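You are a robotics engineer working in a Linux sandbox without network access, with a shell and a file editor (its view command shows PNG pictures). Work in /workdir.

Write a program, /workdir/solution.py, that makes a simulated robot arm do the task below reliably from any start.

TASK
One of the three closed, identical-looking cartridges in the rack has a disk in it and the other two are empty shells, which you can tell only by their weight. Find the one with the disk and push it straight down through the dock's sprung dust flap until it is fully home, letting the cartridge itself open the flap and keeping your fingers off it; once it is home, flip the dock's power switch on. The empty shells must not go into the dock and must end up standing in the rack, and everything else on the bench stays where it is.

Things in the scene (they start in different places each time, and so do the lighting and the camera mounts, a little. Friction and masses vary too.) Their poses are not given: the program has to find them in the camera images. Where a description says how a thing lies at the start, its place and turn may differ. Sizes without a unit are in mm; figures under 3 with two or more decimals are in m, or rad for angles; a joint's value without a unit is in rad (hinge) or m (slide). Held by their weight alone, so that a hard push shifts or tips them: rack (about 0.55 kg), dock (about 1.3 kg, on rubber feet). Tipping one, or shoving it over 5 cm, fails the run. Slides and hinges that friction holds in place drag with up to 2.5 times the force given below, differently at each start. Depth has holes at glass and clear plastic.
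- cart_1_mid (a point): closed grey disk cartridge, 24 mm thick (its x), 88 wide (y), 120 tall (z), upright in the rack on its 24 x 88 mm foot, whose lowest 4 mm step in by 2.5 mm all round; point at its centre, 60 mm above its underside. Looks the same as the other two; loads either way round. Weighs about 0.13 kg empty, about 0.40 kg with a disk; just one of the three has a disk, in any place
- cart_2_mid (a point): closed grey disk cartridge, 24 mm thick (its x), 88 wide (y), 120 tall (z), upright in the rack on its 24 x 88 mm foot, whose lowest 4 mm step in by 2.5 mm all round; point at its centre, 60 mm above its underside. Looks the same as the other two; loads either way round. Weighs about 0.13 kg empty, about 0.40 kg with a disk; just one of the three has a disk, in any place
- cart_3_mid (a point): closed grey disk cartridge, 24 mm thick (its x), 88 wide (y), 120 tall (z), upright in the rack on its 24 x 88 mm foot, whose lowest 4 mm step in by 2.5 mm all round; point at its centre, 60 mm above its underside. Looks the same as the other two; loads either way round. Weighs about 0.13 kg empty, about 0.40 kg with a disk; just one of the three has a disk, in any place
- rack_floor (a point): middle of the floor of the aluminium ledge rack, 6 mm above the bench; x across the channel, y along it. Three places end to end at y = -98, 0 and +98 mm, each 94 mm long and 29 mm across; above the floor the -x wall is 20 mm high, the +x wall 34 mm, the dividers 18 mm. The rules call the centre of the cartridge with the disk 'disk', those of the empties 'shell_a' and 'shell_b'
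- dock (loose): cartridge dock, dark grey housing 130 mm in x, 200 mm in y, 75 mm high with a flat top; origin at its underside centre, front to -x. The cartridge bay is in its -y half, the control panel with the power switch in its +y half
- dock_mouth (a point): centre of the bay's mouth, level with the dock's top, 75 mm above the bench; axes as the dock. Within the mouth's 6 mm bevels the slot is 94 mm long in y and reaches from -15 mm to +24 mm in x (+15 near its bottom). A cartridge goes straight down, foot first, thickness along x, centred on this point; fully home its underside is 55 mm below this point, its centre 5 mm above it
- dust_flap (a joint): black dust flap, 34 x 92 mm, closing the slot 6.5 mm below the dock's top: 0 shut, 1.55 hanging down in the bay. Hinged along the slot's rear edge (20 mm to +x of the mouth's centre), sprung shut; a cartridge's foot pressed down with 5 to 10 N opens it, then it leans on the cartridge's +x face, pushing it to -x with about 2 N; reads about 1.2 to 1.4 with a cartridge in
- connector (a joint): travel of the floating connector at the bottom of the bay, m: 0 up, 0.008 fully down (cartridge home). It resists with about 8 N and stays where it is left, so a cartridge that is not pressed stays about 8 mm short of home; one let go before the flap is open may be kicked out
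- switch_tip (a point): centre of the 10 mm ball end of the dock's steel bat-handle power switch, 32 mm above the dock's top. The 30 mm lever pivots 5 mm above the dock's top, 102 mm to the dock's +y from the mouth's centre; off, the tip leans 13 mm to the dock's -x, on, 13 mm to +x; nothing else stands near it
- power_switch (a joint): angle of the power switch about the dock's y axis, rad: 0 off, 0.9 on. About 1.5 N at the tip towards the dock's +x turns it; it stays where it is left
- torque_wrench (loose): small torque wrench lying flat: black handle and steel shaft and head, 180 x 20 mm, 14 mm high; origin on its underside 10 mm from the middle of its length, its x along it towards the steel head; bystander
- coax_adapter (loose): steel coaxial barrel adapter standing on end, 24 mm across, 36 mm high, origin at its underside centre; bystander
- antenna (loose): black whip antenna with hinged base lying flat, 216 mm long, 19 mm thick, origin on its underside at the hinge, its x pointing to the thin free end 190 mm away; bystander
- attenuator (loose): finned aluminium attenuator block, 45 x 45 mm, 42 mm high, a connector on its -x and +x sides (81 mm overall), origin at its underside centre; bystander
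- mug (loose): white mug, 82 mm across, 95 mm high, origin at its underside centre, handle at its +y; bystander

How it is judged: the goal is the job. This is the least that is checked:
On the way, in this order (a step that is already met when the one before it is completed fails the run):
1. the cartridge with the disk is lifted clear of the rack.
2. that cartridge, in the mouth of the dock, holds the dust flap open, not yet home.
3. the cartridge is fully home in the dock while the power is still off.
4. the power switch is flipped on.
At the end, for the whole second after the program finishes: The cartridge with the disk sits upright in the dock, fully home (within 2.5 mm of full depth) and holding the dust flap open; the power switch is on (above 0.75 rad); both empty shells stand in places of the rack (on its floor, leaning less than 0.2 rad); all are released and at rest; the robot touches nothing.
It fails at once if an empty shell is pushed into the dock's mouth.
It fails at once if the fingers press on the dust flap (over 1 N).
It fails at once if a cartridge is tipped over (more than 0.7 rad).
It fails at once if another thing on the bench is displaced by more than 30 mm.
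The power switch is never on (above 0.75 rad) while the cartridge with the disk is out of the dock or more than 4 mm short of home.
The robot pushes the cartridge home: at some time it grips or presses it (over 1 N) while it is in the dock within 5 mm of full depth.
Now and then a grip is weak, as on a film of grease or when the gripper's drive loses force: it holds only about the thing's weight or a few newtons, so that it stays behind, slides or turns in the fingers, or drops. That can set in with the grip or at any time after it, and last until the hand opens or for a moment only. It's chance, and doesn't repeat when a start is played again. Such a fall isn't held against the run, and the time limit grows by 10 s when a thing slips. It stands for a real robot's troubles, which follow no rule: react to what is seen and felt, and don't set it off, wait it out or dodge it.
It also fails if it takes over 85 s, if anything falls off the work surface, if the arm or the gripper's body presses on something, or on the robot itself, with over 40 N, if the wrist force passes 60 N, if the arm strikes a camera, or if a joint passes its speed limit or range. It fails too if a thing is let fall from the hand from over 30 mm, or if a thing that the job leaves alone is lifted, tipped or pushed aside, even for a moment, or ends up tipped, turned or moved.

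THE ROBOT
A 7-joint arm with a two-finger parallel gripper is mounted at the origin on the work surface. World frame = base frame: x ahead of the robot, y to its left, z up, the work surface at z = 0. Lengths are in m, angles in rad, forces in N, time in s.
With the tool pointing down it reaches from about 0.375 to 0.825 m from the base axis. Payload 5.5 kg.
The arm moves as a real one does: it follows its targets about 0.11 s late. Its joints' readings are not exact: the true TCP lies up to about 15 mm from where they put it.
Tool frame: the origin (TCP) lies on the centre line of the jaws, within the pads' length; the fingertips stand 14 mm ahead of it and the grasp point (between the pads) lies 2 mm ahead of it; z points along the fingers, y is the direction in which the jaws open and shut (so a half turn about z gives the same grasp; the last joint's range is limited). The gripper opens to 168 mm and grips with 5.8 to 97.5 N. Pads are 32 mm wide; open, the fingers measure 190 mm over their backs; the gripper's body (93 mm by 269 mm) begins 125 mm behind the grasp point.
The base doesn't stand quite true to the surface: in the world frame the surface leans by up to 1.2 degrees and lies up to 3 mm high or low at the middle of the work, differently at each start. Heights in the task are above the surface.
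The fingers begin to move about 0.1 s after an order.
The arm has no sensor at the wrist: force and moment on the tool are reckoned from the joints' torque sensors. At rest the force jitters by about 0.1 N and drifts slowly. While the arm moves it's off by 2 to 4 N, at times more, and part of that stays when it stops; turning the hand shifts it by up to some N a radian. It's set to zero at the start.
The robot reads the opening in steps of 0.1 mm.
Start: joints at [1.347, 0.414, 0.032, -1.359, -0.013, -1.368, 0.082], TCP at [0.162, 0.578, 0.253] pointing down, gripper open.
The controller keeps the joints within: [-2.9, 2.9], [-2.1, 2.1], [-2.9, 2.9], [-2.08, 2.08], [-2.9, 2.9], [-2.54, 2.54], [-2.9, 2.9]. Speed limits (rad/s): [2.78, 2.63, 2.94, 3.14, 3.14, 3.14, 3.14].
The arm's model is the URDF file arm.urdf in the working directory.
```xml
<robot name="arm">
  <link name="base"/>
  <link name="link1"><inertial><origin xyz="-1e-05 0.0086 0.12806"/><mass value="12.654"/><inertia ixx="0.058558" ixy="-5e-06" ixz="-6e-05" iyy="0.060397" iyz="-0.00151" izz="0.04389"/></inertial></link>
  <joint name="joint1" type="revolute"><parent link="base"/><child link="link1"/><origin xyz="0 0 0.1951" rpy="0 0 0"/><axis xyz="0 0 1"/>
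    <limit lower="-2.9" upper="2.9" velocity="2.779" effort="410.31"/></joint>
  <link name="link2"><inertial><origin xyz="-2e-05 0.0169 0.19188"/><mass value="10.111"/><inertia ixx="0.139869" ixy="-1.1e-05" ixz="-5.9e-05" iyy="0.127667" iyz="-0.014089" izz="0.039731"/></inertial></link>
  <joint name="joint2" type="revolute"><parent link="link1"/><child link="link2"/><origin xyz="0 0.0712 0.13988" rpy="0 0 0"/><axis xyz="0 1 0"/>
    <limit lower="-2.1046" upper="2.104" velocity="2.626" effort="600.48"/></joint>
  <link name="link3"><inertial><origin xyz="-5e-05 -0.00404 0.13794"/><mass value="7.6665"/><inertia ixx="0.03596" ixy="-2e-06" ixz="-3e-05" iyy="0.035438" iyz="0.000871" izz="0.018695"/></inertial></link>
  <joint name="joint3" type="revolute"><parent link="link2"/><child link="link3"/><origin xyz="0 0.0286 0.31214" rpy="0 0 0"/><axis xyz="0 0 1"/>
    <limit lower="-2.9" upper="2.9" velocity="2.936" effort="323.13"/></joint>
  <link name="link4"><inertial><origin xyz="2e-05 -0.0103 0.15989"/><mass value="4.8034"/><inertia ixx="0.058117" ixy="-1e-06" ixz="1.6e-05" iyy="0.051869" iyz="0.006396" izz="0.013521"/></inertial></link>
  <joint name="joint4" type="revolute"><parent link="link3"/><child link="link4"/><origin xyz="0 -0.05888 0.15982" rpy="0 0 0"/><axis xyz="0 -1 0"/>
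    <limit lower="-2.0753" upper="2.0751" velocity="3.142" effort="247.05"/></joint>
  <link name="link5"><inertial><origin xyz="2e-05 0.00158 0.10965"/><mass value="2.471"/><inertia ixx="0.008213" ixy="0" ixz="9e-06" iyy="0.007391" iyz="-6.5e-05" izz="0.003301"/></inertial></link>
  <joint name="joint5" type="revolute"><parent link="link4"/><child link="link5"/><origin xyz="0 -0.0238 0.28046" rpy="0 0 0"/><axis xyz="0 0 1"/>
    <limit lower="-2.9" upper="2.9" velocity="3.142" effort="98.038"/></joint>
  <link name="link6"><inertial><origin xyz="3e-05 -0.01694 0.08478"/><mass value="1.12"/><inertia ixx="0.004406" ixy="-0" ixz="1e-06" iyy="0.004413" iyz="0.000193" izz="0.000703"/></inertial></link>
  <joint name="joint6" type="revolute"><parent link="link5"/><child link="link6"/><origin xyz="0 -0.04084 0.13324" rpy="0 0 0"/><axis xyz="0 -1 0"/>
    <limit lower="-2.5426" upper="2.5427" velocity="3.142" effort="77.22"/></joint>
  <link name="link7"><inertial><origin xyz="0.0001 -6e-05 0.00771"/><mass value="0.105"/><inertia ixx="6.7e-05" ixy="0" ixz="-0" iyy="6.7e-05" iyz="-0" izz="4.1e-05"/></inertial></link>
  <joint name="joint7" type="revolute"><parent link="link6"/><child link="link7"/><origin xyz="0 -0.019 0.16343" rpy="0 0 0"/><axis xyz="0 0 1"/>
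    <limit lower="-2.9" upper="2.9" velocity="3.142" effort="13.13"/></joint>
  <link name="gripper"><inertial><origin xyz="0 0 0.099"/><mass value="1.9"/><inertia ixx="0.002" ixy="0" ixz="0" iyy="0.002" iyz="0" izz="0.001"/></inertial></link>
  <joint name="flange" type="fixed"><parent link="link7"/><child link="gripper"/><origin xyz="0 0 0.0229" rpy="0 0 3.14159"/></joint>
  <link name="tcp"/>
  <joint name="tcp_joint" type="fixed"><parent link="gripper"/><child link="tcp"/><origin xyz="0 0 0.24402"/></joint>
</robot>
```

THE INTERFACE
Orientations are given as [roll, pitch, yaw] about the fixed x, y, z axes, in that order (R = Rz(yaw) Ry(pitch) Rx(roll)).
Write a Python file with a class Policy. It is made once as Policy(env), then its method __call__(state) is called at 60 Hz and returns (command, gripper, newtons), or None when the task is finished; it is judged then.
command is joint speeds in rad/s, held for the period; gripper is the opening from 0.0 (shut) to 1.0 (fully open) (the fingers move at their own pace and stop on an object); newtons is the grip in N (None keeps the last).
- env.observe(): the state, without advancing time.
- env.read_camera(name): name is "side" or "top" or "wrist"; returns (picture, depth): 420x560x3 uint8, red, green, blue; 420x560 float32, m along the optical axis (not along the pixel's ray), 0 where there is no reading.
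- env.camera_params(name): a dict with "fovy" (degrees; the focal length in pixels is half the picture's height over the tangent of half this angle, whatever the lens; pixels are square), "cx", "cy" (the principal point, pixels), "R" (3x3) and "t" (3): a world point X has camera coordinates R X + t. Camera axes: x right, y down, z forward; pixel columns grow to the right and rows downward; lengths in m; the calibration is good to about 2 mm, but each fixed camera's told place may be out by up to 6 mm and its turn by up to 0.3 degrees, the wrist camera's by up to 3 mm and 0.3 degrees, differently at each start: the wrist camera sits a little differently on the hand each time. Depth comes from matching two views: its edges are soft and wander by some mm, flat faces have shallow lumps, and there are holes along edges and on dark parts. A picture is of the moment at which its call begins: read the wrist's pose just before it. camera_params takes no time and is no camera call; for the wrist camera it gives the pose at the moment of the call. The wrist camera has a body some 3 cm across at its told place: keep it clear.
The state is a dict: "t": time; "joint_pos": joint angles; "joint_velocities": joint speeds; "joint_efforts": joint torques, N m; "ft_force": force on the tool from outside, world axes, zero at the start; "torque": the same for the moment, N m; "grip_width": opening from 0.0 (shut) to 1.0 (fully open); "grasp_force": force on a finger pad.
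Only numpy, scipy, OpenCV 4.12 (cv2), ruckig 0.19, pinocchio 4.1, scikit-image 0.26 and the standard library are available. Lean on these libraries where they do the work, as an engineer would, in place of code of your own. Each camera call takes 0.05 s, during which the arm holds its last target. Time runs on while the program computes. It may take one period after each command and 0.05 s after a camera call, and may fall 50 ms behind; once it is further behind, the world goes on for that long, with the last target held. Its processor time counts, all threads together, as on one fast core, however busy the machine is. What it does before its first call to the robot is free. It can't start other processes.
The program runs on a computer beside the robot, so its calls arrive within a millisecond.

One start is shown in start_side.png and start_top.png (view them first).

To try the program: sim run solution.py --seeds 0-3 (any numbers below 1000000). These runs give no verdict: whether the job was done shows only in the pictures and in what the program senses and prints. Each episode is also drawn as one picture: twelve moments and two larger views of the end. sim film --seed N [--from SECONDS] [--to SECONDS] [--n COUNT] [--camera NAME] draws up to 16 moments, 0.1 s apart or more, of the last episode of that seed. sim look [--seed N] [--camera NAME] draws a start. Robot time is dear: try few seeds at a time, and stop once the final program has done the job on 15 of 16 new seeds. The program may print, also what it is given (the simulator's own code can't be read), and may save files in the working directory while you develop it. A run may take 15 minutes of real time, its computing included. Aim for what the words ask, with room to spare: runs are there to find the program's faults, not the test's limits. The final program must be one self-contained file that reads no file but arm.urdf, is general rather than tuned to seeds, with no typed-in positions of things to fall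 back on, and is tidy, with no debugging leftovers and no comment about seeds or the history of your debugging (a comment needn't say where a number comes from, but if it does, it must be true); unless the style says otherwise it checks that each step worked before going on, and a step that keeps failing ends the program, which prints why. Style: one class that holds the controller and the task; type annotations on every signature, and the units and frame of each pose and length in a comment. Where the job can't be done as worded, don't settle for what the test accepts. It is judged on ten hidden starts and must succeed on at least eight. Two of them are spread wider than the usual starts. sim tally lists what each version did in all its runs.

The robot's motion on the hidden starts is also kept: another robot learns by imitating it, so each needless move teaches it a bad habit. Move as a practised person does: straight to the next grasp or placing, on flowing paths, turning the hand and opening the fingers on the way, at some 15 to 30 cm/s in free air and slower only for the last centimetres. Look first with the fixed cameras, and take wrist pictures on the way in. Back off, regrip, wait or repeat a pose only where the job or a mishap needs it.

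View /workdir/start_side.png

View /workdir/start_top.png

```bash
cd /workdir; ls -la; sim --help; sim run --help; sim film --help; sim look --help; nproc; python3 -V; cat arm.urdf | head -50
```

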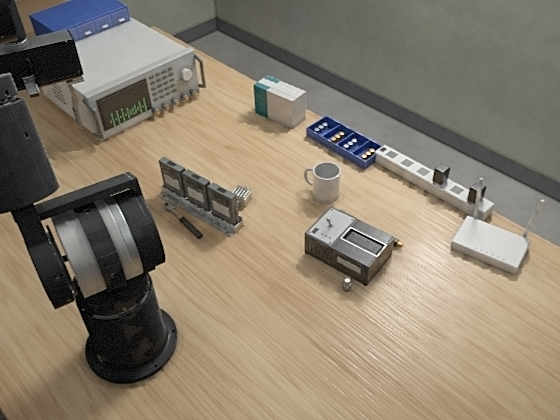

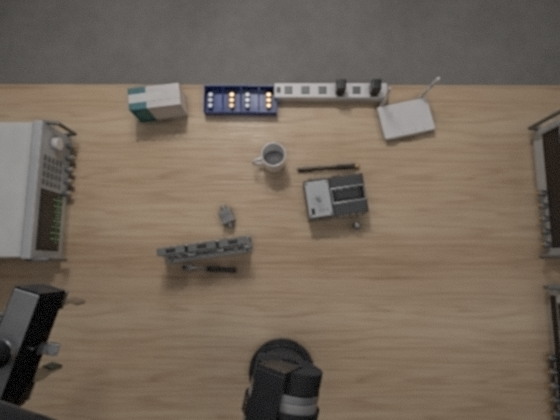

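```text
total 644
drwxr-xr-x  3 agent agent   4096 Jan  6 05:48 .
drwxr-xr-x 23 root  root    4096 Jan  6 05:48 ..
-rw-r--r--  1 agent agent   3487 Jan  1  1970 arm.urdf
drwxr-xr-x  2 agent agent   4096 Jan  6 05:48 pics
-rw-r--r--  1 agent agent 362996 Jan  1  1970 start_side.png
-rw-r--r--  1 agent agent 277664 Jan  1  1970 start_top.png
usage: sim [-h] {run,look,film,tally} ...

positional arguments:
  {run,look,film,tally}

options:
  -h, --help            show this help message and exit
usage: sim run [-h] [--seeds SEEDS] [--film] program

positional arguments:
  program

options:
  -h, --help     show this help message and exit
  --seeds SEEDS
  --film
usage: sim film [-h] [--seed SEED] [--from START] [--to STOP] [--n N]
                [--camera CAMERA]

options:
  -h, --help       show this help message and exit
  --seed SEED
  --from START
  --to STOP
  --n N
  --camera CAMERA
usage: sim look [-h] [--seed SEED] [--camera CAMERA]

options:
  -h, --help       show this help message and exit
  --seed SEED
  --camera CAMERA
4
Python 3.13.15
<robot name="arm">
  <link name="base"/>
  <link name="link1"><inertial><origin xyz="-1e-05 0.0086 0.12806"/><mass value="12.654"/><inertia ixx="0.058558" ixy="-5e-06" ixz="-6e-05" iyy="0.060397" iyz="-0.00151" izz="0.04389"/></inertial></link>
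  <joint name="joint1" type="revolute"><parent link="base"/><child link="link1"/><origin xyz="0 0 0.1951" rpy="0 0 0"/><axis xyz="0 0 1"/>
    <limit lower="-2.9" upper="2.9" velocity="2.779" effort="410.31"/></joint>
  <link name="link2"><inertial><origin xyz="-2e-05 0.0169 0.19188"/><mass value="10.111"/><inertia ixx="0.139869" ixy="-1.1e-05" ixz="-5.9e-05" iyy="0.127667" iyz="-0.014089" izz="0.039731"/></inertial></link>
  <joint name="joint2" type="revolute"><parent link="link1"/><child link="link2"/><origin xyz="0 0.0712 0.13988" rpy="0 0 0"/><axis xyz="0 1 0"/>
    <limit lower="-2.1046" upper="2.104" velocity="2.626" effort="600.48"/></joint>
  <link name="link3"><inertial><origin xyz="-5e-05 -0.00404 0.13794"/><mass value="7.6665"/><inertia ixx="0.03596" ixy="-2e-06" ixz="-3e-05" iyy="0.035438" iyz="0.000871" izz="0.018695"/></inertial></link>
  <joint name="joint3" type="revolute"><parent link="link2"/><child link="link3"/><origin xyz="0 0.0286 0.31214" rpy="0 0 0"/><axis xyz="0 0 1"/>
    <limit lower="-2.9" upper="2.9" velocity="2.936" effort="323.13"/></joint>
  <link name="link4"><inertial><origin xyz="2e-05 -0.0103 0.15989"/><mass value="4.8034"/><inertia ixx="0.058117" ixy="-1e-06" ixz="1.6e-05" iyy="0.051869" iyz="0.006396" izz="0.013521"/></inertial></link>
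  <joint name="joint4" type="revolute"><parent link="link3"/><child link="link4"/><origin xyz="0 -0.05888 0.15982" rpy="0 0 0"/><axis xyz="0 -1 0"/>
    <limit lower="-2.0753" upper="2.0751" velocity="3.142" effort="247.05"/></joint>
  <link name="link5"><inertial><origin xyz="2e-05 0.00158 0.10965"/><mass value="2.471"/><inertia ixx="0.008213" ixy="0" ixz="9e-06" iyy="0.007391" iyz="-6.5e-05" izz="0.003301"/></inertial></link>
  <joint name="joint5" type="revolute"><parent link="link4"/><child link="link5"/><origin xyz="0 -0.0238 0.28046" rpy="0 0 0"/><axis xyz="0 0 1"/>
    <limit lower="-2.9" upper="2.9" velocity="3.142" effort="98.038"/></joint>
  <link name="link6"><inertial><origin xyz="3e-05 -0.01694 0.08478"/><mass value="1.12"/><inertia ixx="0.004406" ixy="-0" ixz="1e-06" iyy="0.004413" iyz="0.000193" izz="0.000703"/></inertial></link>
  <joint name="joint6" type="revolute"><parent link="link5"/><child link="link6"/><origin xyz="0 -0.04084 0.13324" rpy="0 0 0"/><axis xyz="0 -1 0"/>
    <limit lower="-2.5426" upper="2.5427" velocity="3.142" effort="77.22"/></joint>
  <link name="link7"><inertial><origin xyz="0.0001 -6e-05 0.00771"/><mass value="0.105"/><inertia ixx="6.7e-05" ixy="0" ixz="-0" iyy="6.7e-05" iyz="-0" izz="4.1e-05"/></inertial></link>
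  <joint name="joint7" type="revolute"><parent link="link6"/><child link="link7"/><origin xyz="0 -0.019 0.16343" rpy="0 0 0"/><axis xyz="0 0 1"/>
    <limit lower="-2.9" upper="2.9" velocity="3.142" effort="13.13"/></joint>
  <link name="gripper"><inertial><origin xyz="0 0 0.099"/><mass value="1.9"/><inertia ixx="0.002" ixy="0" ixz="0" iyy="0.002" iyz="0" izz="0.001"/></inertial></link>
  <joint name="flange" type="fixed"><parent link="link7"/><child link="gripper"/><origin xyz="0 0 0.0229" rpy="0 0 3.14159"/></joint>
  <link name="tcp"/>
  <joint name="tcp_joint" type="fixed"><parent link="gripper"/><child link="tcp"/><origin xyz="0 0 0.24402"/></joint>
</robot>
```

```bash
cd /workdir; mkdir -p dev data; cat > dev/probe0.py <<'E'
import numpy as np, pickle, time, os
class Policy:
    def __init__(s, env):
        s.env=env
        d={'state':env.observe()}
        for n in ['side','top','wrist']:
            p=env.camera_params(n); im,dp=env.read_camera(n); d[n]=(im,dp,p)
        k=len([f for f in os.listdir('/workdir/data') if f.startswith('s0_')])
        pickle.dump(d,open(f'/workdir/data/s0_{k}.pkl','wb'))
        if k==0:
            print(d['state']); 
            for n in ['side','top','wrist']: print(n,d[n][2])
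    def __call__(s,st): return None
E
time sim run dev/probe0.py --seeds 0-7; ls data pics; sim tally
```

```text
seed 0: ran (1.45 s)
  peaks (forces smoothed over 0.04 s; joint_speed as a share of its limit): {'wrist_N': 0.07, 'joint_speed': 0.0}
  printed:
    {'t': 0.0, 'joint_pos': array([ 1.34649729,  0.41456656,  0.03215596, -1.35975567, -0.01312482,
           -1.36840874,  0.08150516]), 'joint_velocities': array([-8.57169963e-04, -2.32567330e-04, -6.61940061e-04,  3.10958802e-05,
            5.31390672e-04,  1.81303629e-03, -1.30398443e-04]), 'joint_efforts': array([-2.78090780e-02, -9.03265075e+01, -3.67214843e+00,  2.90674065e+01,
           -1.74263487e+00,  2.15107636e-02,  3.62886285e-03]), 'ft_force': array([0., 0., 0.]), 'torque': array([-0.00168062, -0.00108709, -0.00252793]), 'grasp_force': 0.0, 'grip_width': 1.0003339694656488}
    side {'fovy': 40.05680544437457, 'cx': 287.0009298581837, 'cy': 207.3036140314298, 'R': array([[ 0.71943692, -0.69455403, -0.00228226],
           [-0.46976017, -0.48416405, -0.73818057],
           [ 0.51160131,  0.53214647, -0.67459932]]), 't': array([-0.39097926,  0.31688705,  1.34925438])}
    top {'fovy': 56.06214097675711, 'cx': 280.05491202445415, 'cy': 207.7057807346528, 'R': array([[-0.00731655, -0.99992701, -0.00961427],
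           [-0.98756131,  0.00873554, -0.15699157],
           [ 0.1570641 ,  0.00834605, -0.98755314]]), 't': array([-0.00156397,  0.54694326,  1.26505016])}
    wrist {'fovy': 67.28935981278644, 'cx': 283.100241702583, 'cy': 197.2004238724499, 'R': array([[ 9.62723497e-01, -2.70487359e-01,  2.38884759e-04],
           [-2.63780060e-01, -9.38654569e-01,  2.22143378e-01],
           [-5.98627454e-02, -2.13925663e-01, -9.75013981e-01]]), 't': array([0.02244682, 0.55525242, 0.61402586])}
seed 1: ran (1.45 s)
  peaks (forces smoothed over 0.04 s; joint_speed as a share of its limit): {'wrist_N': 0.03, 'joint_speed': 0.0}
seed 2: ran (1.45 s)
  peaks (forces smoothed over 0.04 s; joint_speed as a share of its limit): {'wrist_N': 0.03, 'joint_speed': 0.0}
seed 3: ran (1.45 s)
  peaks (forces smoothed over 0.04 s; joint_speed as a share of its limit): {'wrist_N': 0.04, 'joint_speed': 0.0}
seed 4: ran (1.45 s)
  peaks (forces smoothed over 0.04 s; joint_speed as a share of its limit): {'wrist_N': 0.04, 'joint_speed': 0.0}
seed 5: ran (1.45 s)
  peaks (forces smoothed over 0.04 s; joint_speed as a share of its limit): {'wrist_N': 0.09, 'joint_speed': 0.0}
seed 6: ran (1.45 s)
  peaks (forces smoothed over 0.04 s; joint_speed as a share of its limit): {'wrist_N': 0.04, 'joint_speed': 0.0}
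seed 7: ran (1.45 s)
  peaks (forces smoothed over 0.04 s; joint_speed as a share of its limit): {'wrist_N': 0.03, 'joint_speed': 0.0}
8 run
data:
s0_0.pkl
s0_1.pkl
s0_2.pkl
s0_3.pkl
s0_4.pkl
s0_5.pkl
s0_6.pkl
s0_7.pkl

pics:
version 1, dev/probe0.py: 8 runs, on seeds 0-7; peak wrist force 0 N, highest fall 0 mm, largest shift of a thing to be left alone 0 mm
The program as it stands hasn't run.

real	0m8.970s
user	0m0.021s
sys	0m0.011s
```

```bash
cd /workdir; cat > dev/v0.py <<'E'
import numpy as np, pickle, cv2
def cloud(dp,p):
    f=210/np.tan(np.radians(p['fovy'])/2)
    v,u=np.mgrid[:420,:560]
    c=np.stack([(u-p['cx'])/f*dp,(v-p['cy'])/f*dp,dp],-1)
    return (c-p['t'])@p['R']
if __name__=='__main__':
  rows=[];rows2=[]
  for k in range(8):
    d=pickle.load(open(f'data/s0_{k}.pkl','rb'))
    r=[]
    for n in ['side','top']:
        im,dp,p=d[n]
        X=cloud(dp,p)
        h=cv2.applyColorMap(np.clip((X[...,2]+.02)/.17*255,0,255).astype(np.uint8),cv2.COLORMAP_TURBO); h[dp==0]=0
        r+= [im[...,::-1],h]
        print(k,n,-p['R'].T@p['t'],p['fovy'])
    rows.append(np.hstack(r))
  cv2.imwrite('pics/a.png',np.vstack(rows[:4]));cv2.imwrite('pics/b.png',np.vstack(rows[4:]))
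  d=pickle.load(open(f'data/s0_0.pkl','rb'));im,dp,p=d['wrist'];X=cloud(dp,p)
  h=cv2.applyColorMap(np.clip((X[...,2]+.02)/.17*255,0,255).astype(np.uint8),cv2.COLORMAP_TURBO); h[dp==0]=0
  cv2.imwrite('pics/c.png',np.hstack([im[...,::-1],h])); print(-p['R'].T@p['t'])
E
python3 dev/v0.py
```

View /workdir/pics/a.png

View /workdir/pics/b.png

View /workdir/pics/c.png

```text
0 side [-0.26013447 -0.83613186  1.14323363] 40.05680544437457
0 top [ 0.3414346  -0.01689987  1.33515471] 56.06214097675711
1 side [-0.30359284 -0.80605798  1.12689844] 40.05680544437457
1 top [3.20992073e-01 8.81549235e-04 1.35358123e+00] 56.06214097675711
2 side [-0.26883242 -0.82144481  1.17097931] 40.05680544437457
2 top [0.3301166  0.00664226 1.35779606] 56.06214097675711
3 side [-0.24156627 -0.8077441   1.17772993] 40.05680544437457
3 top [0.34591964 0.01002199 1.3567748 ] 56.06214097675711
4 side [-0.23138216 -0.83198442  1.19352287] 40.05680544437457
4 top [3.40506226e-01 2.31672959e-04 1.36238944e+00] 56.06214097675711
5 side [-0.24372326 -0.82685865  1.17352401] 40.05680544437457
5 top [ 0.37982305 -0.01031347  1.35176269] 56.06214097675711
6 side [-0.277507   -0.83230585  1.154644  ] 40.05680544437457
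6 top [ 0.33391753 -0.00272444  1.34395935] 56.06214097675711
7 side [-0.28983628 -0.84645563  1.1501092 ] 40.05680544437457
7 top [ 0.30773436 -0.02260889  1.33674891] 56.06214097675711
[0.16161171 0.65861769 0.47533279]
```

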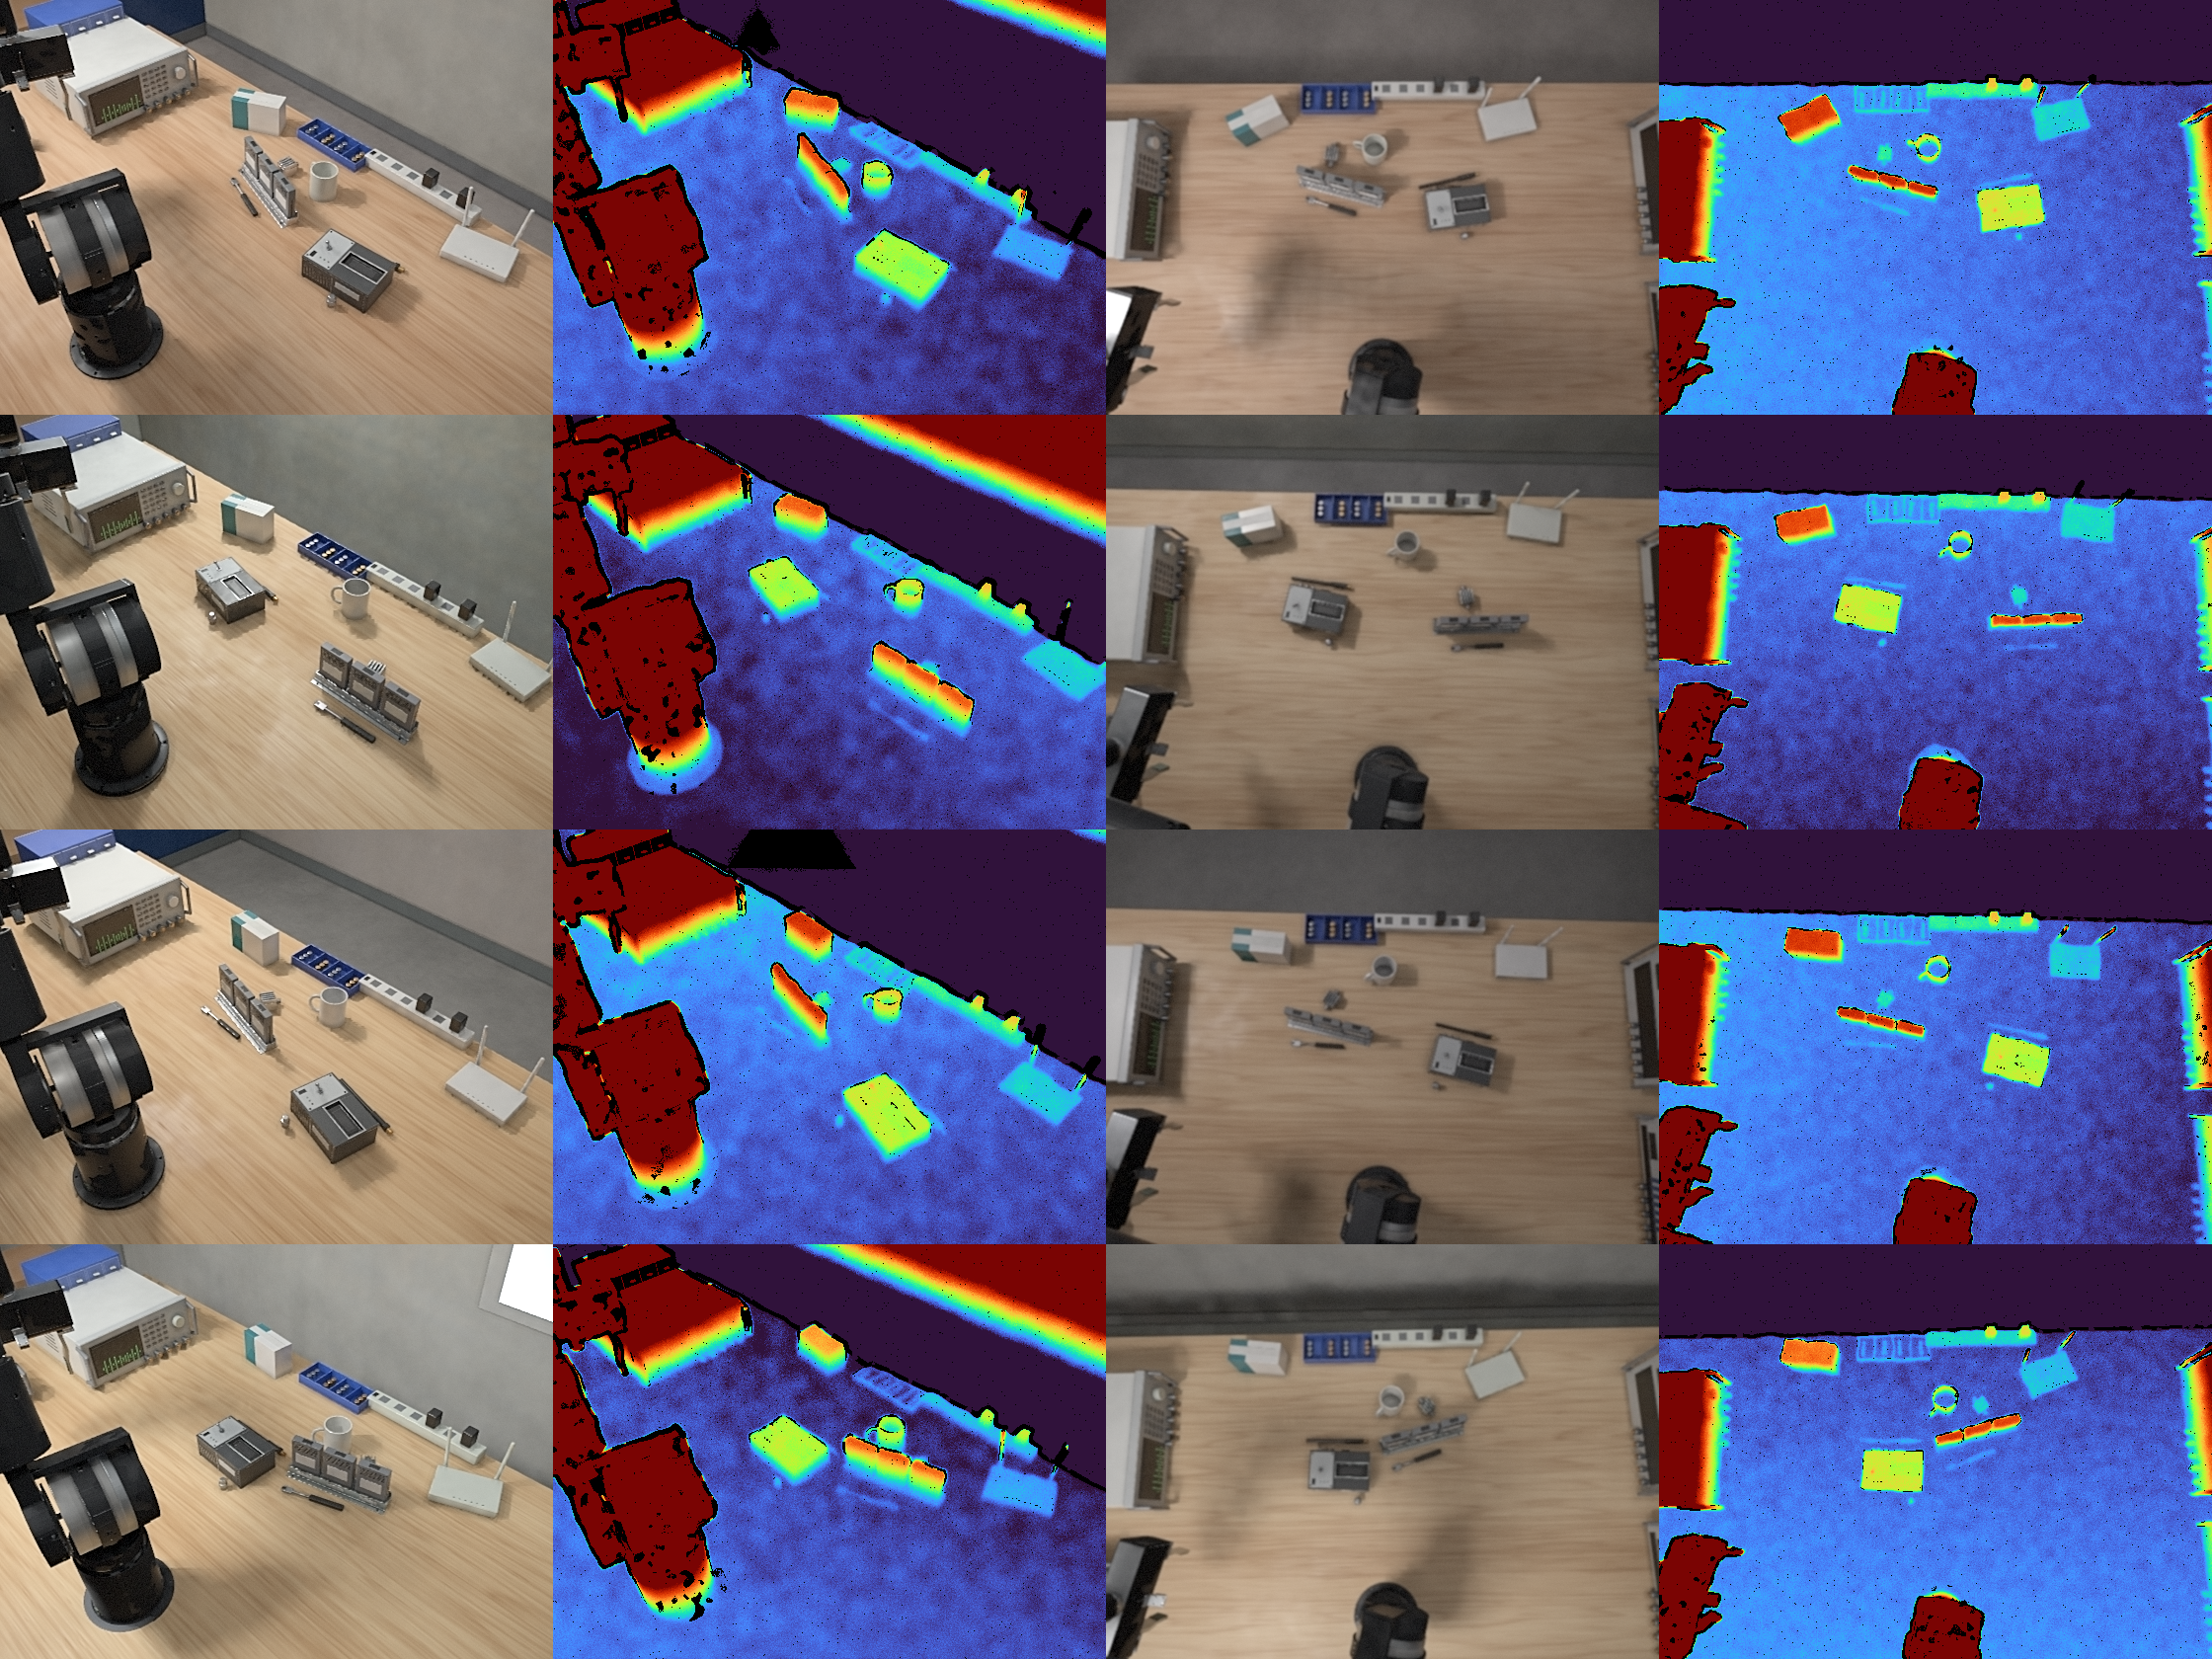

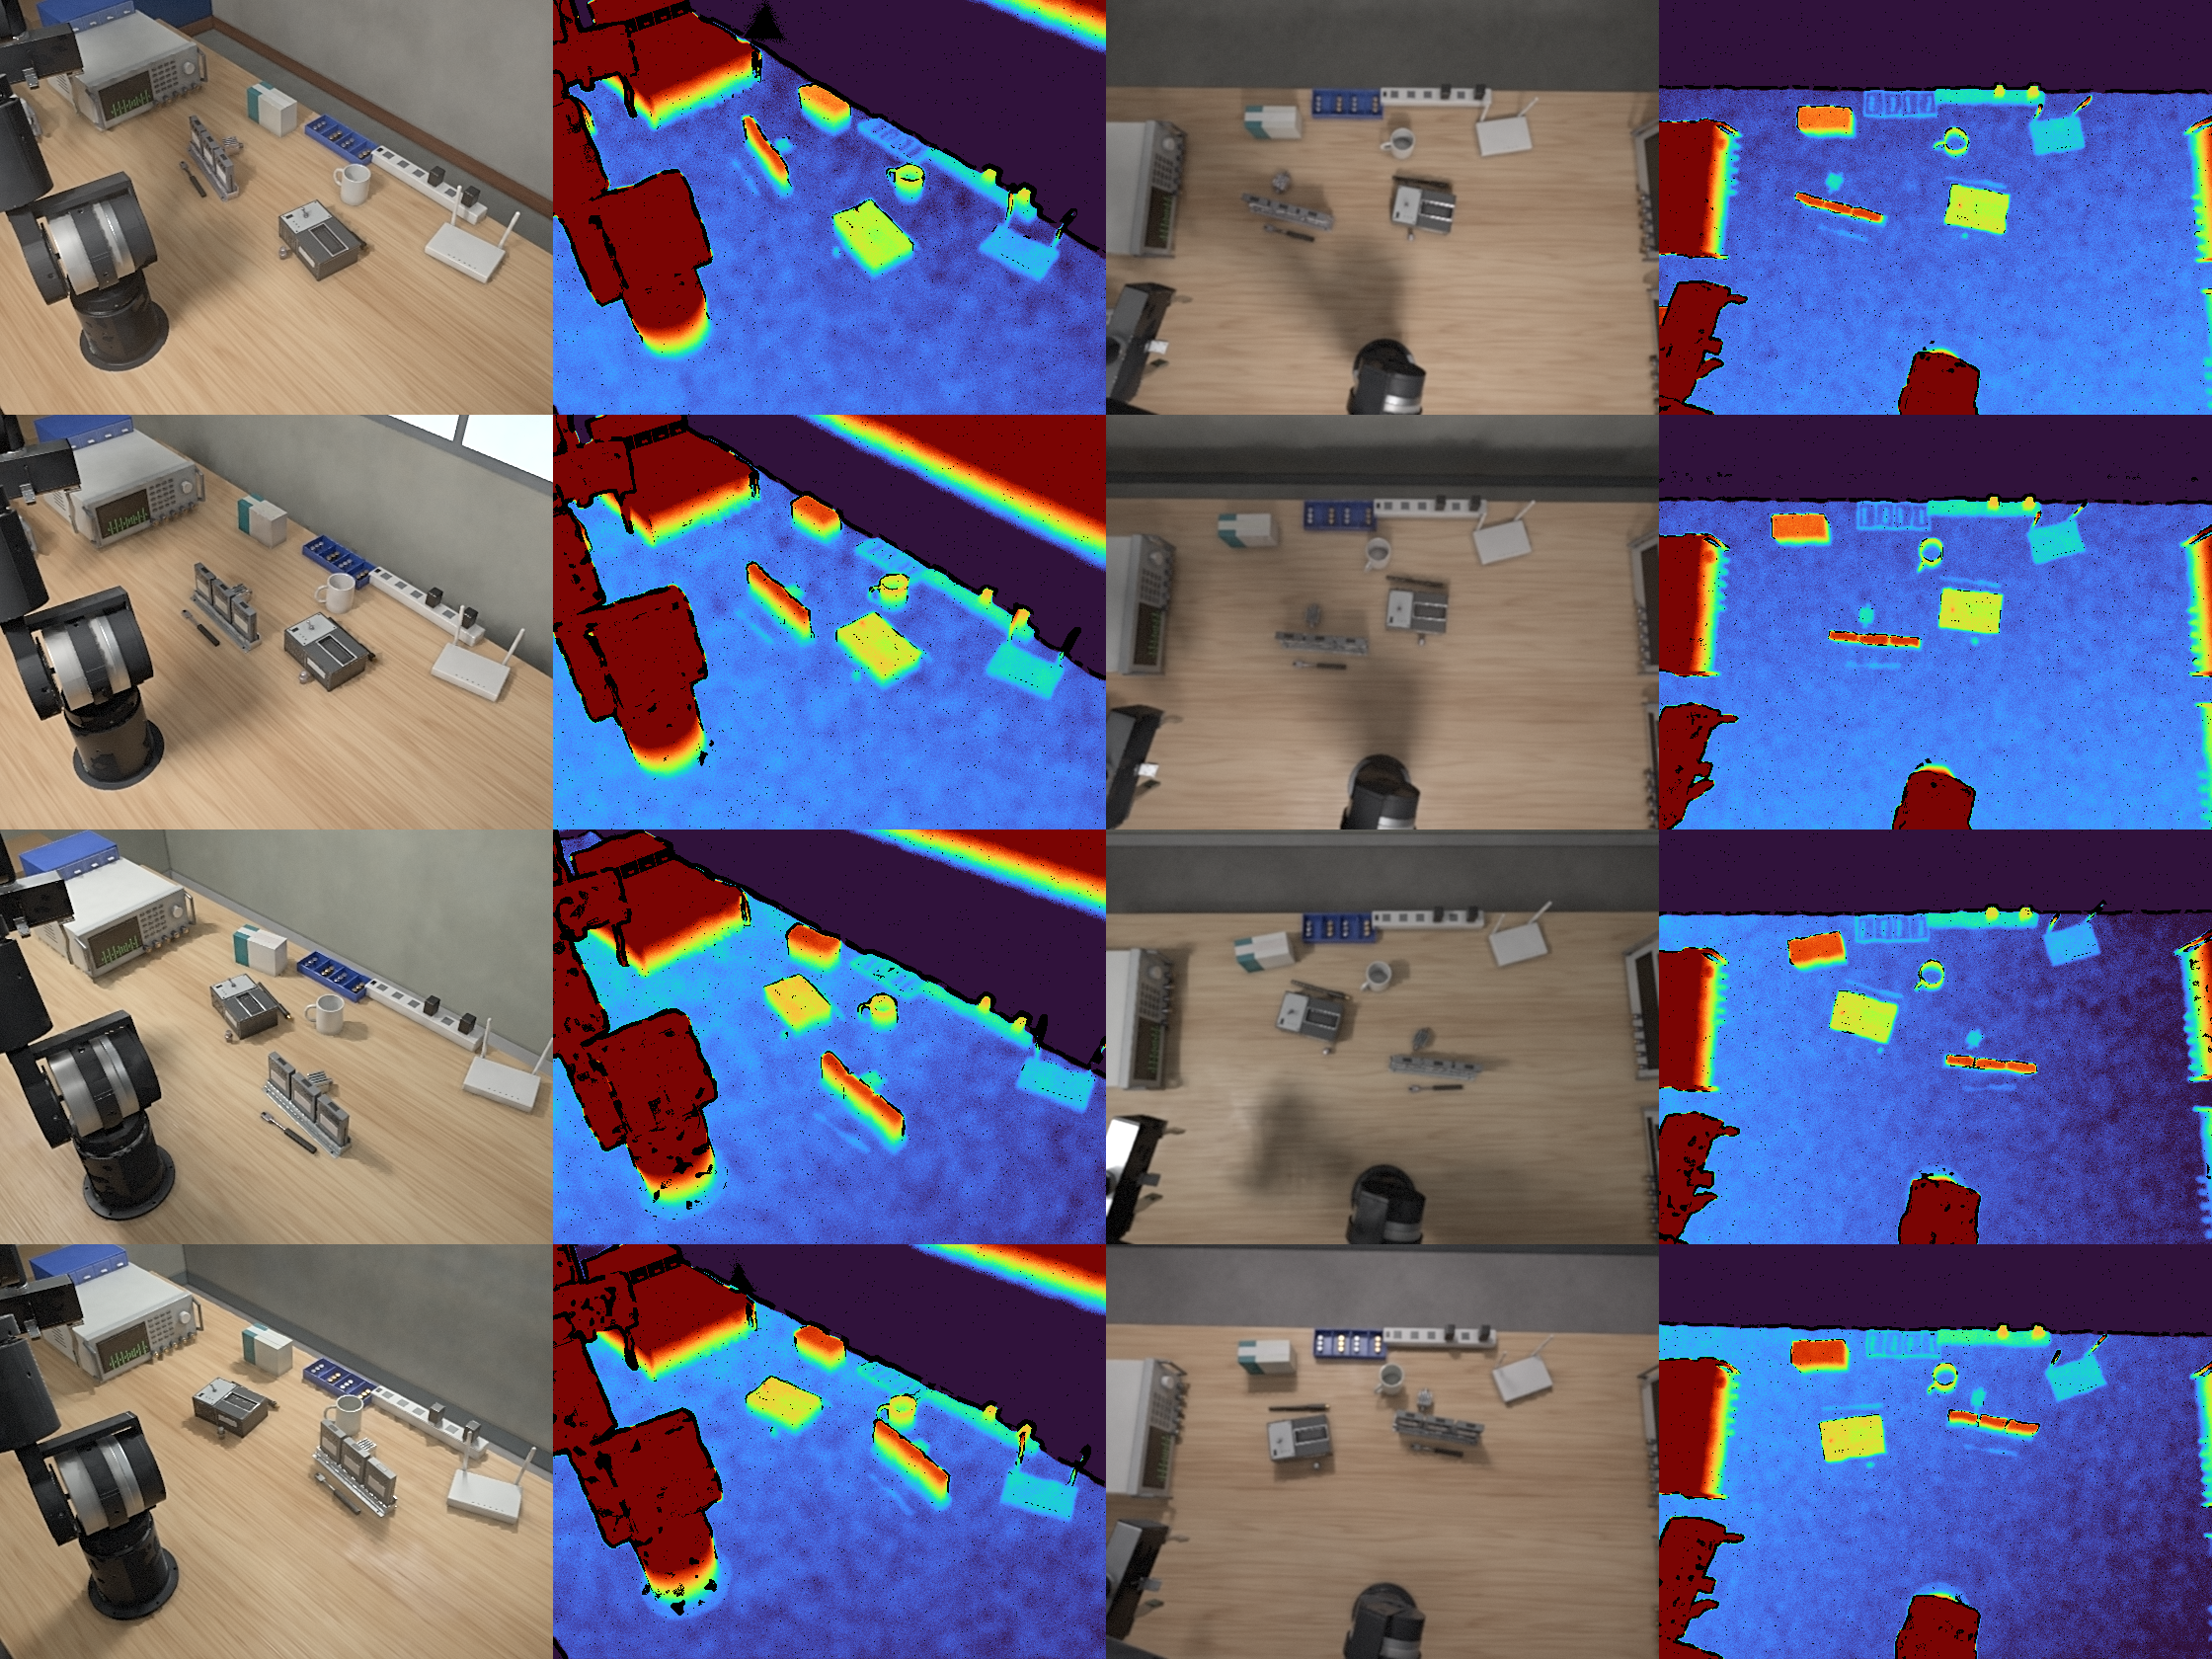

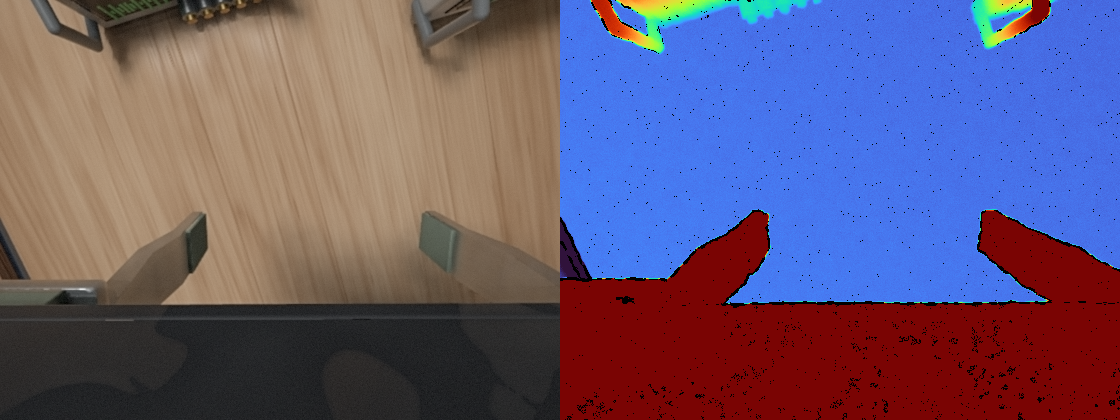

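```bash
cd /workdir; cat > dev/top.py <<'E'
import numpy as np, pickle, cv2, time
from scipy import ndimage
def cloud(dp,p):
    f=210/np.tan(np.radians(p['fovy'])/2)
    v,u=np.mgrid[:420,:560]
    c=np.stack([(u-p['cx'])/f*dp,(v-p['cy'])/f*dp,dp],-1)
    return (c-p['t'])@p['R']
def survey(im,dp,p,verbose=False):
    X=cloud(dp,p); ok=dp>0
    r=np.hypot(X[...,0],X[...,1])
    work=ok&(r>.25)&(r<.95)&(X[...,0]>.1)
    P=X[work&(abs(X[...,2])<.03)][::7]
    keep=np.ones(len(P),bool)
    for tol in (.01,.005,.004):
        A=np.c_[P[:,:2],np.ones(len(P))]
        c=np.linalg.lstsq(A[keep],P[keep,2],rcond=None)[0]
        keep=abs(A@c-P[:,2])<tol
    H=X[...,2]-X[...,:2]@c[:2]-c[2]
    out={'plane':c}
    for name,lo,hi,size in (('rack',.108,.14,(.284,.024)),('dock',.06,.09,(.2,.13))):
        m=(work&(H>lo)&(H<hi)).astype(np.uint8)
        mc=cv2.morphologyEx(m,cv2.MORPH_CLOSE,np.ones((5,5),np.uint8))
        if name=='dock': mc=cv2.morphologyEx(mc,cv2.MORPH_OPEN,np.ones((7,7),np.uint8))
        n,lab=cv2.connectedComponents(mc)
        best=None
        for i in range(1,n):
            s=(lab==i)&(m>0)
            if s.sum()<100: continue
            (cx,cy),(a,b),ang=cv2.minAreaRect(X[s][:,:2].astype(np.float32))
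            ang=np.radians(ang)
            if a>b: a,b,ang=b,a,ang+np.pi/2
            ang=(ang+np.pi/2)%np.pi-np.pi/2
            e=abs(b-size[0])+abs(a-size[1])
            if best is None or e<best[0]: best=(e,cx,cy,ang,a,b,np.median(H[s]))
        out[name]=best
    return out
if __name__=='__main__':
    np.set_printoptions(precision=4,suppress=True)
    for k in range(8):
        d=pickle.load(open(f'data/s0_{k}.pkl','rb'))
        o=survey(*d['top']); print(k,o['plane'],np.array(o['rack']),np.array(o['dock']))
    import pinocchio as pin
    m=pin.buildModelFromUrdf('arm.urdf');D=m.createData()
    for k in range(8):
        d=pickle.load(open(f'data/s0_{k}.pkl','rb'))
        pin.framesForwardKinematics(m,D,d['state']['joint_pos']);T=D.oMf[m.getFrameId('tcp')]
        p=d['wrist'][2]
        if k==0: print(T, T.rotation.T@p['R'].T)
        print(d['state']['joint_pos'],T.rotation.T@(-p['R'].T@p['t']-T.translation), (T.rotation.T@p['R'].T)[:,2],p['fovy'],p['cx'],p['cy'])
E
python3 dev/top.py
cat > dev/probe1.py <<'E'
import numpy as np, pickle, os, sys, pinocchio as pin
sys.path.insert(0,'/workdir/dev')
from top import survey
DT=1/60
class Policy:
    def __init__(s, env):
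        s.env=env; s.m=pin.buildModelFromUrdf('arm.urdf'); s.d=s.m.createData(); s.f=s.m.getFrameId('tcp')
        s.st=env.observe(); s.q=s.st['joint_pos'].copy(); s.log=[]; s.pics=[]; s.g=1.
        p=env.camera_params('top'); im,dp=env.read_camera('top'); s.o=survey(im,dp,p); s.top=(im,dp,p)
        T=s.fk(s.q); s.x=np.r_[T.translation,np.arctan2(T.rotation[1,1],T.rotation[0,1])]; print(s.x)
        s.gen=s.run(); s.tag=''
    def fk(s,q):
        pin.framesForwardKinematics(s.m,s.d,q); return s.d.oMf[s.f].copy()
    def R(s,yaw):
        y=np.array([np.cos(yaw),np.sin(yaw),0]); z=np.array([0,0,-1.]); return np.c_[np.cross(y,z),y,z]
    def mv(s,goal,T):
        a=s.x.copy(); n=int(T*60)
        for i in range(1,n+1):
            u=i/n; u=u**3*(10-15*u+6*u*u); s.x=a+(goal-a)*u; yield
    def wait(s,T):
        for i in range(int(T*60)): yield
    def pic(s,tag):
        st=s.env.observe(); p=s.env.camera_params('wrist'); im,dp=s.env.read_camera('wrist'); s.pics.append((tag,im,dp,p,st))
    def run(s):
        _,x,y,a=s.o['rack'][:4]
        s.pic('start')
        yield from s.mv(np.array([.5,.25,.26,a]),1.5)
        s.g=.4
        ey=np.array([-np.sin(a),np.cos(a)])
        c=np.array([x,y])+.098*ey
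        yield from s.mv(np.r_[c,.26,a],1.5); s.pic('rack26')
        yield from s.mv(np.r_[c,.20,a],.7); s.pic('rack20')
        yield from s.mv(np.r_[c,.165,a],.7); yield from s.wait(.7); s.pic('rack16')
        for k in range(2):
            s.tag='up'; yield from s.mv(np.r_[c,.177,a],.5); yield from s.wait(.8)
            s.tag='down'; yield from s.mv(np.r_[c,.165,a],.5); yield from s.wait(.8)
        s.tag='up'; yield from s.mv(np.r_[c,.177,a],.5)
        s.tag='down2'; yield from s.mv(np.r_[c,.175,a],.3); yield from s.wait(.8)
        s.tag='up2'; yield from s.mv(np.r_[c,.177,a],.3); yield from s.wait(.8)
        s.tag=''
        yield from s.mv(np.r_[c,.26,a],.7)
        _,x,y,a=s.o['dock'][:4]; ey=np.array([-np.sin(a),np.cos(a)]); c=np.array([x,y])-.045*ey
        yield from s.mv(np.r_[c,.26,a],1.8); s.pic('dock26')
        yield from s.mv(np.r_[c,.19,a],.7); s.pic('dock19')
        yield from s.mv(np.r_[c,.125,a],.7); yield from s.wait(.5); s.pic('dock12')
    def __call__(s,st):
        s.st=st
        try: next(s.gen)
        except StopIteration:
            k=len([f for f in os.listdir('/workdir/data') if f.startswith('p1_')])
            pickle.dump((s.log,s.pics,s.o),open(f'/workdir/data/p1_{k}.pkl','wb')); return None
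        q=s.q.copy()
        for i in range(2):
            T=s.fk(q); J=pin.computeFrameJacobian(s.m,s.d,q,s.f,pin.LOCAL_WORLD_ALIGNED)
            e=np.r_[s.x[:3]-T.translation,pin.log3(s.R(s.x[3])@T.rotation.T)]
            Jp=np.linalg.pinv(J); z=np.zeros(7); z[2]=-q[2]*.02
            q=q+Jp@e+z-Jp@J@z
        v=np.clip((q-s.q)/DT,-2,2); s.q=s.q+v*DT
        s.log.append(dict(st,qt=s.q.copy(),x=s.x.copy(),tag=s.tag))
        return v,s.g,40
E
sim run dev/probe1.py --seeds 0-1
```

```text
0 [-0.0008  0.0125  0.0059] [ 0.0046  0.6168  0.1336 -0.2581  0.0282  0.2843  0.1227] [ 0.0045  0.5352 -0.2523  0.1179  0.1298  0.2043  0.0736]
1 [ 0.02    0.0024 -0.0124] [ 0.003   0.5245 -0.3066  0.0496  0.0263  0.2833  0.1231] [ 0.0076  0.5585  0.2498 -0.1605  0.1338  0.2039  0.0741]
2 [ 0.0068  0.0142 -0.0019] [ 0.0079  0.5821  0.1758 -0.2252  0.0284  0.2805  0.124 ] [ 0.0095  0.4676 -0.2767 -0.2389  0.135   0.2045  0.0739]
3 [-0.0177  0.0038  0.0102] [ 0.0119  0.5997 -0.1299  0.2583  0.0287  0.2769  0.123 ] [ 0.0065  0.4744  0.1556 -0.0573  0.1282  0.1952  0.0731]
4 [-0.0134 -0.0036  0.0075] [ 0.0017  0.5281  0.3332 -0.2427  0.025   0.2846  0.1232] [ 0.0062  0.5354 -0.1261 -0.1802  0.1333  0.197   0.0733]
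5 [-0.0134 -0.001   0.0103] [ 0.006   0.4777  0.1879 -0.0439  0.0271  0.2811  0.123 ] [ 0.0038  0.5817 -0.1221 -0.1153  0.1332  0.2006  0.074 ]
6 [ 0.      0.0176 -0.0015] [ 0.0112  0.4304 -0.1768 -0.129   0.0276  0.2763  0.1236] [ 0.0059  0.6004  0.241  -0.2864  0.1326  0.2033  0.0733]
7 [ 0.0129  0.0155 -0.0057] [ 0.0042  0.6266 -0.166  -0.1424  0.0281  0.2841  0.1231] [0.01   0.5726 0.2976 0.1929 0.1359 0.2041 0.0741]
  R =
    0.270312     0.962773 -0.000271852
    0.962772    -0.270312 -0.000894977
-0.000935144 -1.98084e-05           -1
  p = 0.162107 0.577431    0.252
 [[-0.0002 -0.9752 -0.2212]
 [ 1.     -0.0002  0.0002]
 [-0.0003 -0.2212  0.9752]]
[ 1.3465  0.4146  0.0322 -1.3598 -0.0131 -1.3684  0.0815] [ 0.0778 -0.0224 -0.2234] [-0.2212  0.0002  0.9752] 67.28935981278644 283.100241702583 197.2004238724499
[ 1.3465  0.4146  0.0321 -1.3598 -0.0131 -1.3684  0.0815] [ 0.0778 -0.0224 -0.2234] [-0.2212  0.0002  0.9752] 67.28935981278644 283.100241702583 197.2004238724499
[ 1.3465  0.4146  0.0322 -1.3598 -0.0131 -1.3684  0.0815] [ 0.0778 -0.0224 -0.2234] [-0.2212  0.0002  0.9752] 67.28935981278644 283.100241702583 197.2004238724499
[ 1.3465  0.4146  0.0322 -1.3598 -0.0131 -1.3684  0.0815] [ 0.0778 -0.0224 -0.2234] [-0.2212  0.0002  0.9752] 67.28935981278644 283.100241702583 197.2004238724499
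[ 1.3465  0.4146  0.0322 -1.3598 -0.0131 -1.3684  0.0815] [ 0.0778 -0.0224 -0.2234] [-0.2212  0.0002  0.9752] 67.28935981278644 283.100241702583 197.2004238724499
[ 1.3465  0.4146  0.0322 -1.3598 -0.0131 -1.3684  0.0815] [ 0.0778 -0.0224 -0.2234] [-0.2212  0.0002  0.9752] 67.28935981278644 283.100241702583 197.2004238724499
[ 1.3465  0.4146  0.0322 -1.3598 -0.0131 -1.3684  0.0815] [ 0.0778 -0.0224 -0.2234] [-0.2212  0.0002  0.9752] 67.28935981278644 283.100241702583 197.2004238724499
[ 1.3465  0.4146  0.0321 -1.3598 -0.0131 -1.3684  0.0815] [ 0.0778 -0.0224 -0.2234] [-0.2212  0.0002  0.9752] 67.28935981278644 283.100241702583 197.2004238724499
seed 0: ran (19.1 s)
  peaks (forces smoothed over 0.04 s; joint_speed as a share of its limit): {'wrist_N': 2.91, 'joint_speed': 0.41}
  printed:
    [ 0.1621073   0.57743131  0.25200014 -0.2737175 ]
seed 1: ran (19.1 s)
  peaks (forces smoothed over 0.04 s; joint_speed as a share of its limit): {'wrist_N': 2.87, 'joint_speed': 0.56}
  printed:
    [ 0.16209706  0.57743308  0.25199969 -0.27369773]
seed 0 drawn, picture: /workdir/pics/film_10_0.png
seed 1 drawn, picture: /workdir/pics/film_10_1.png
2 run
```

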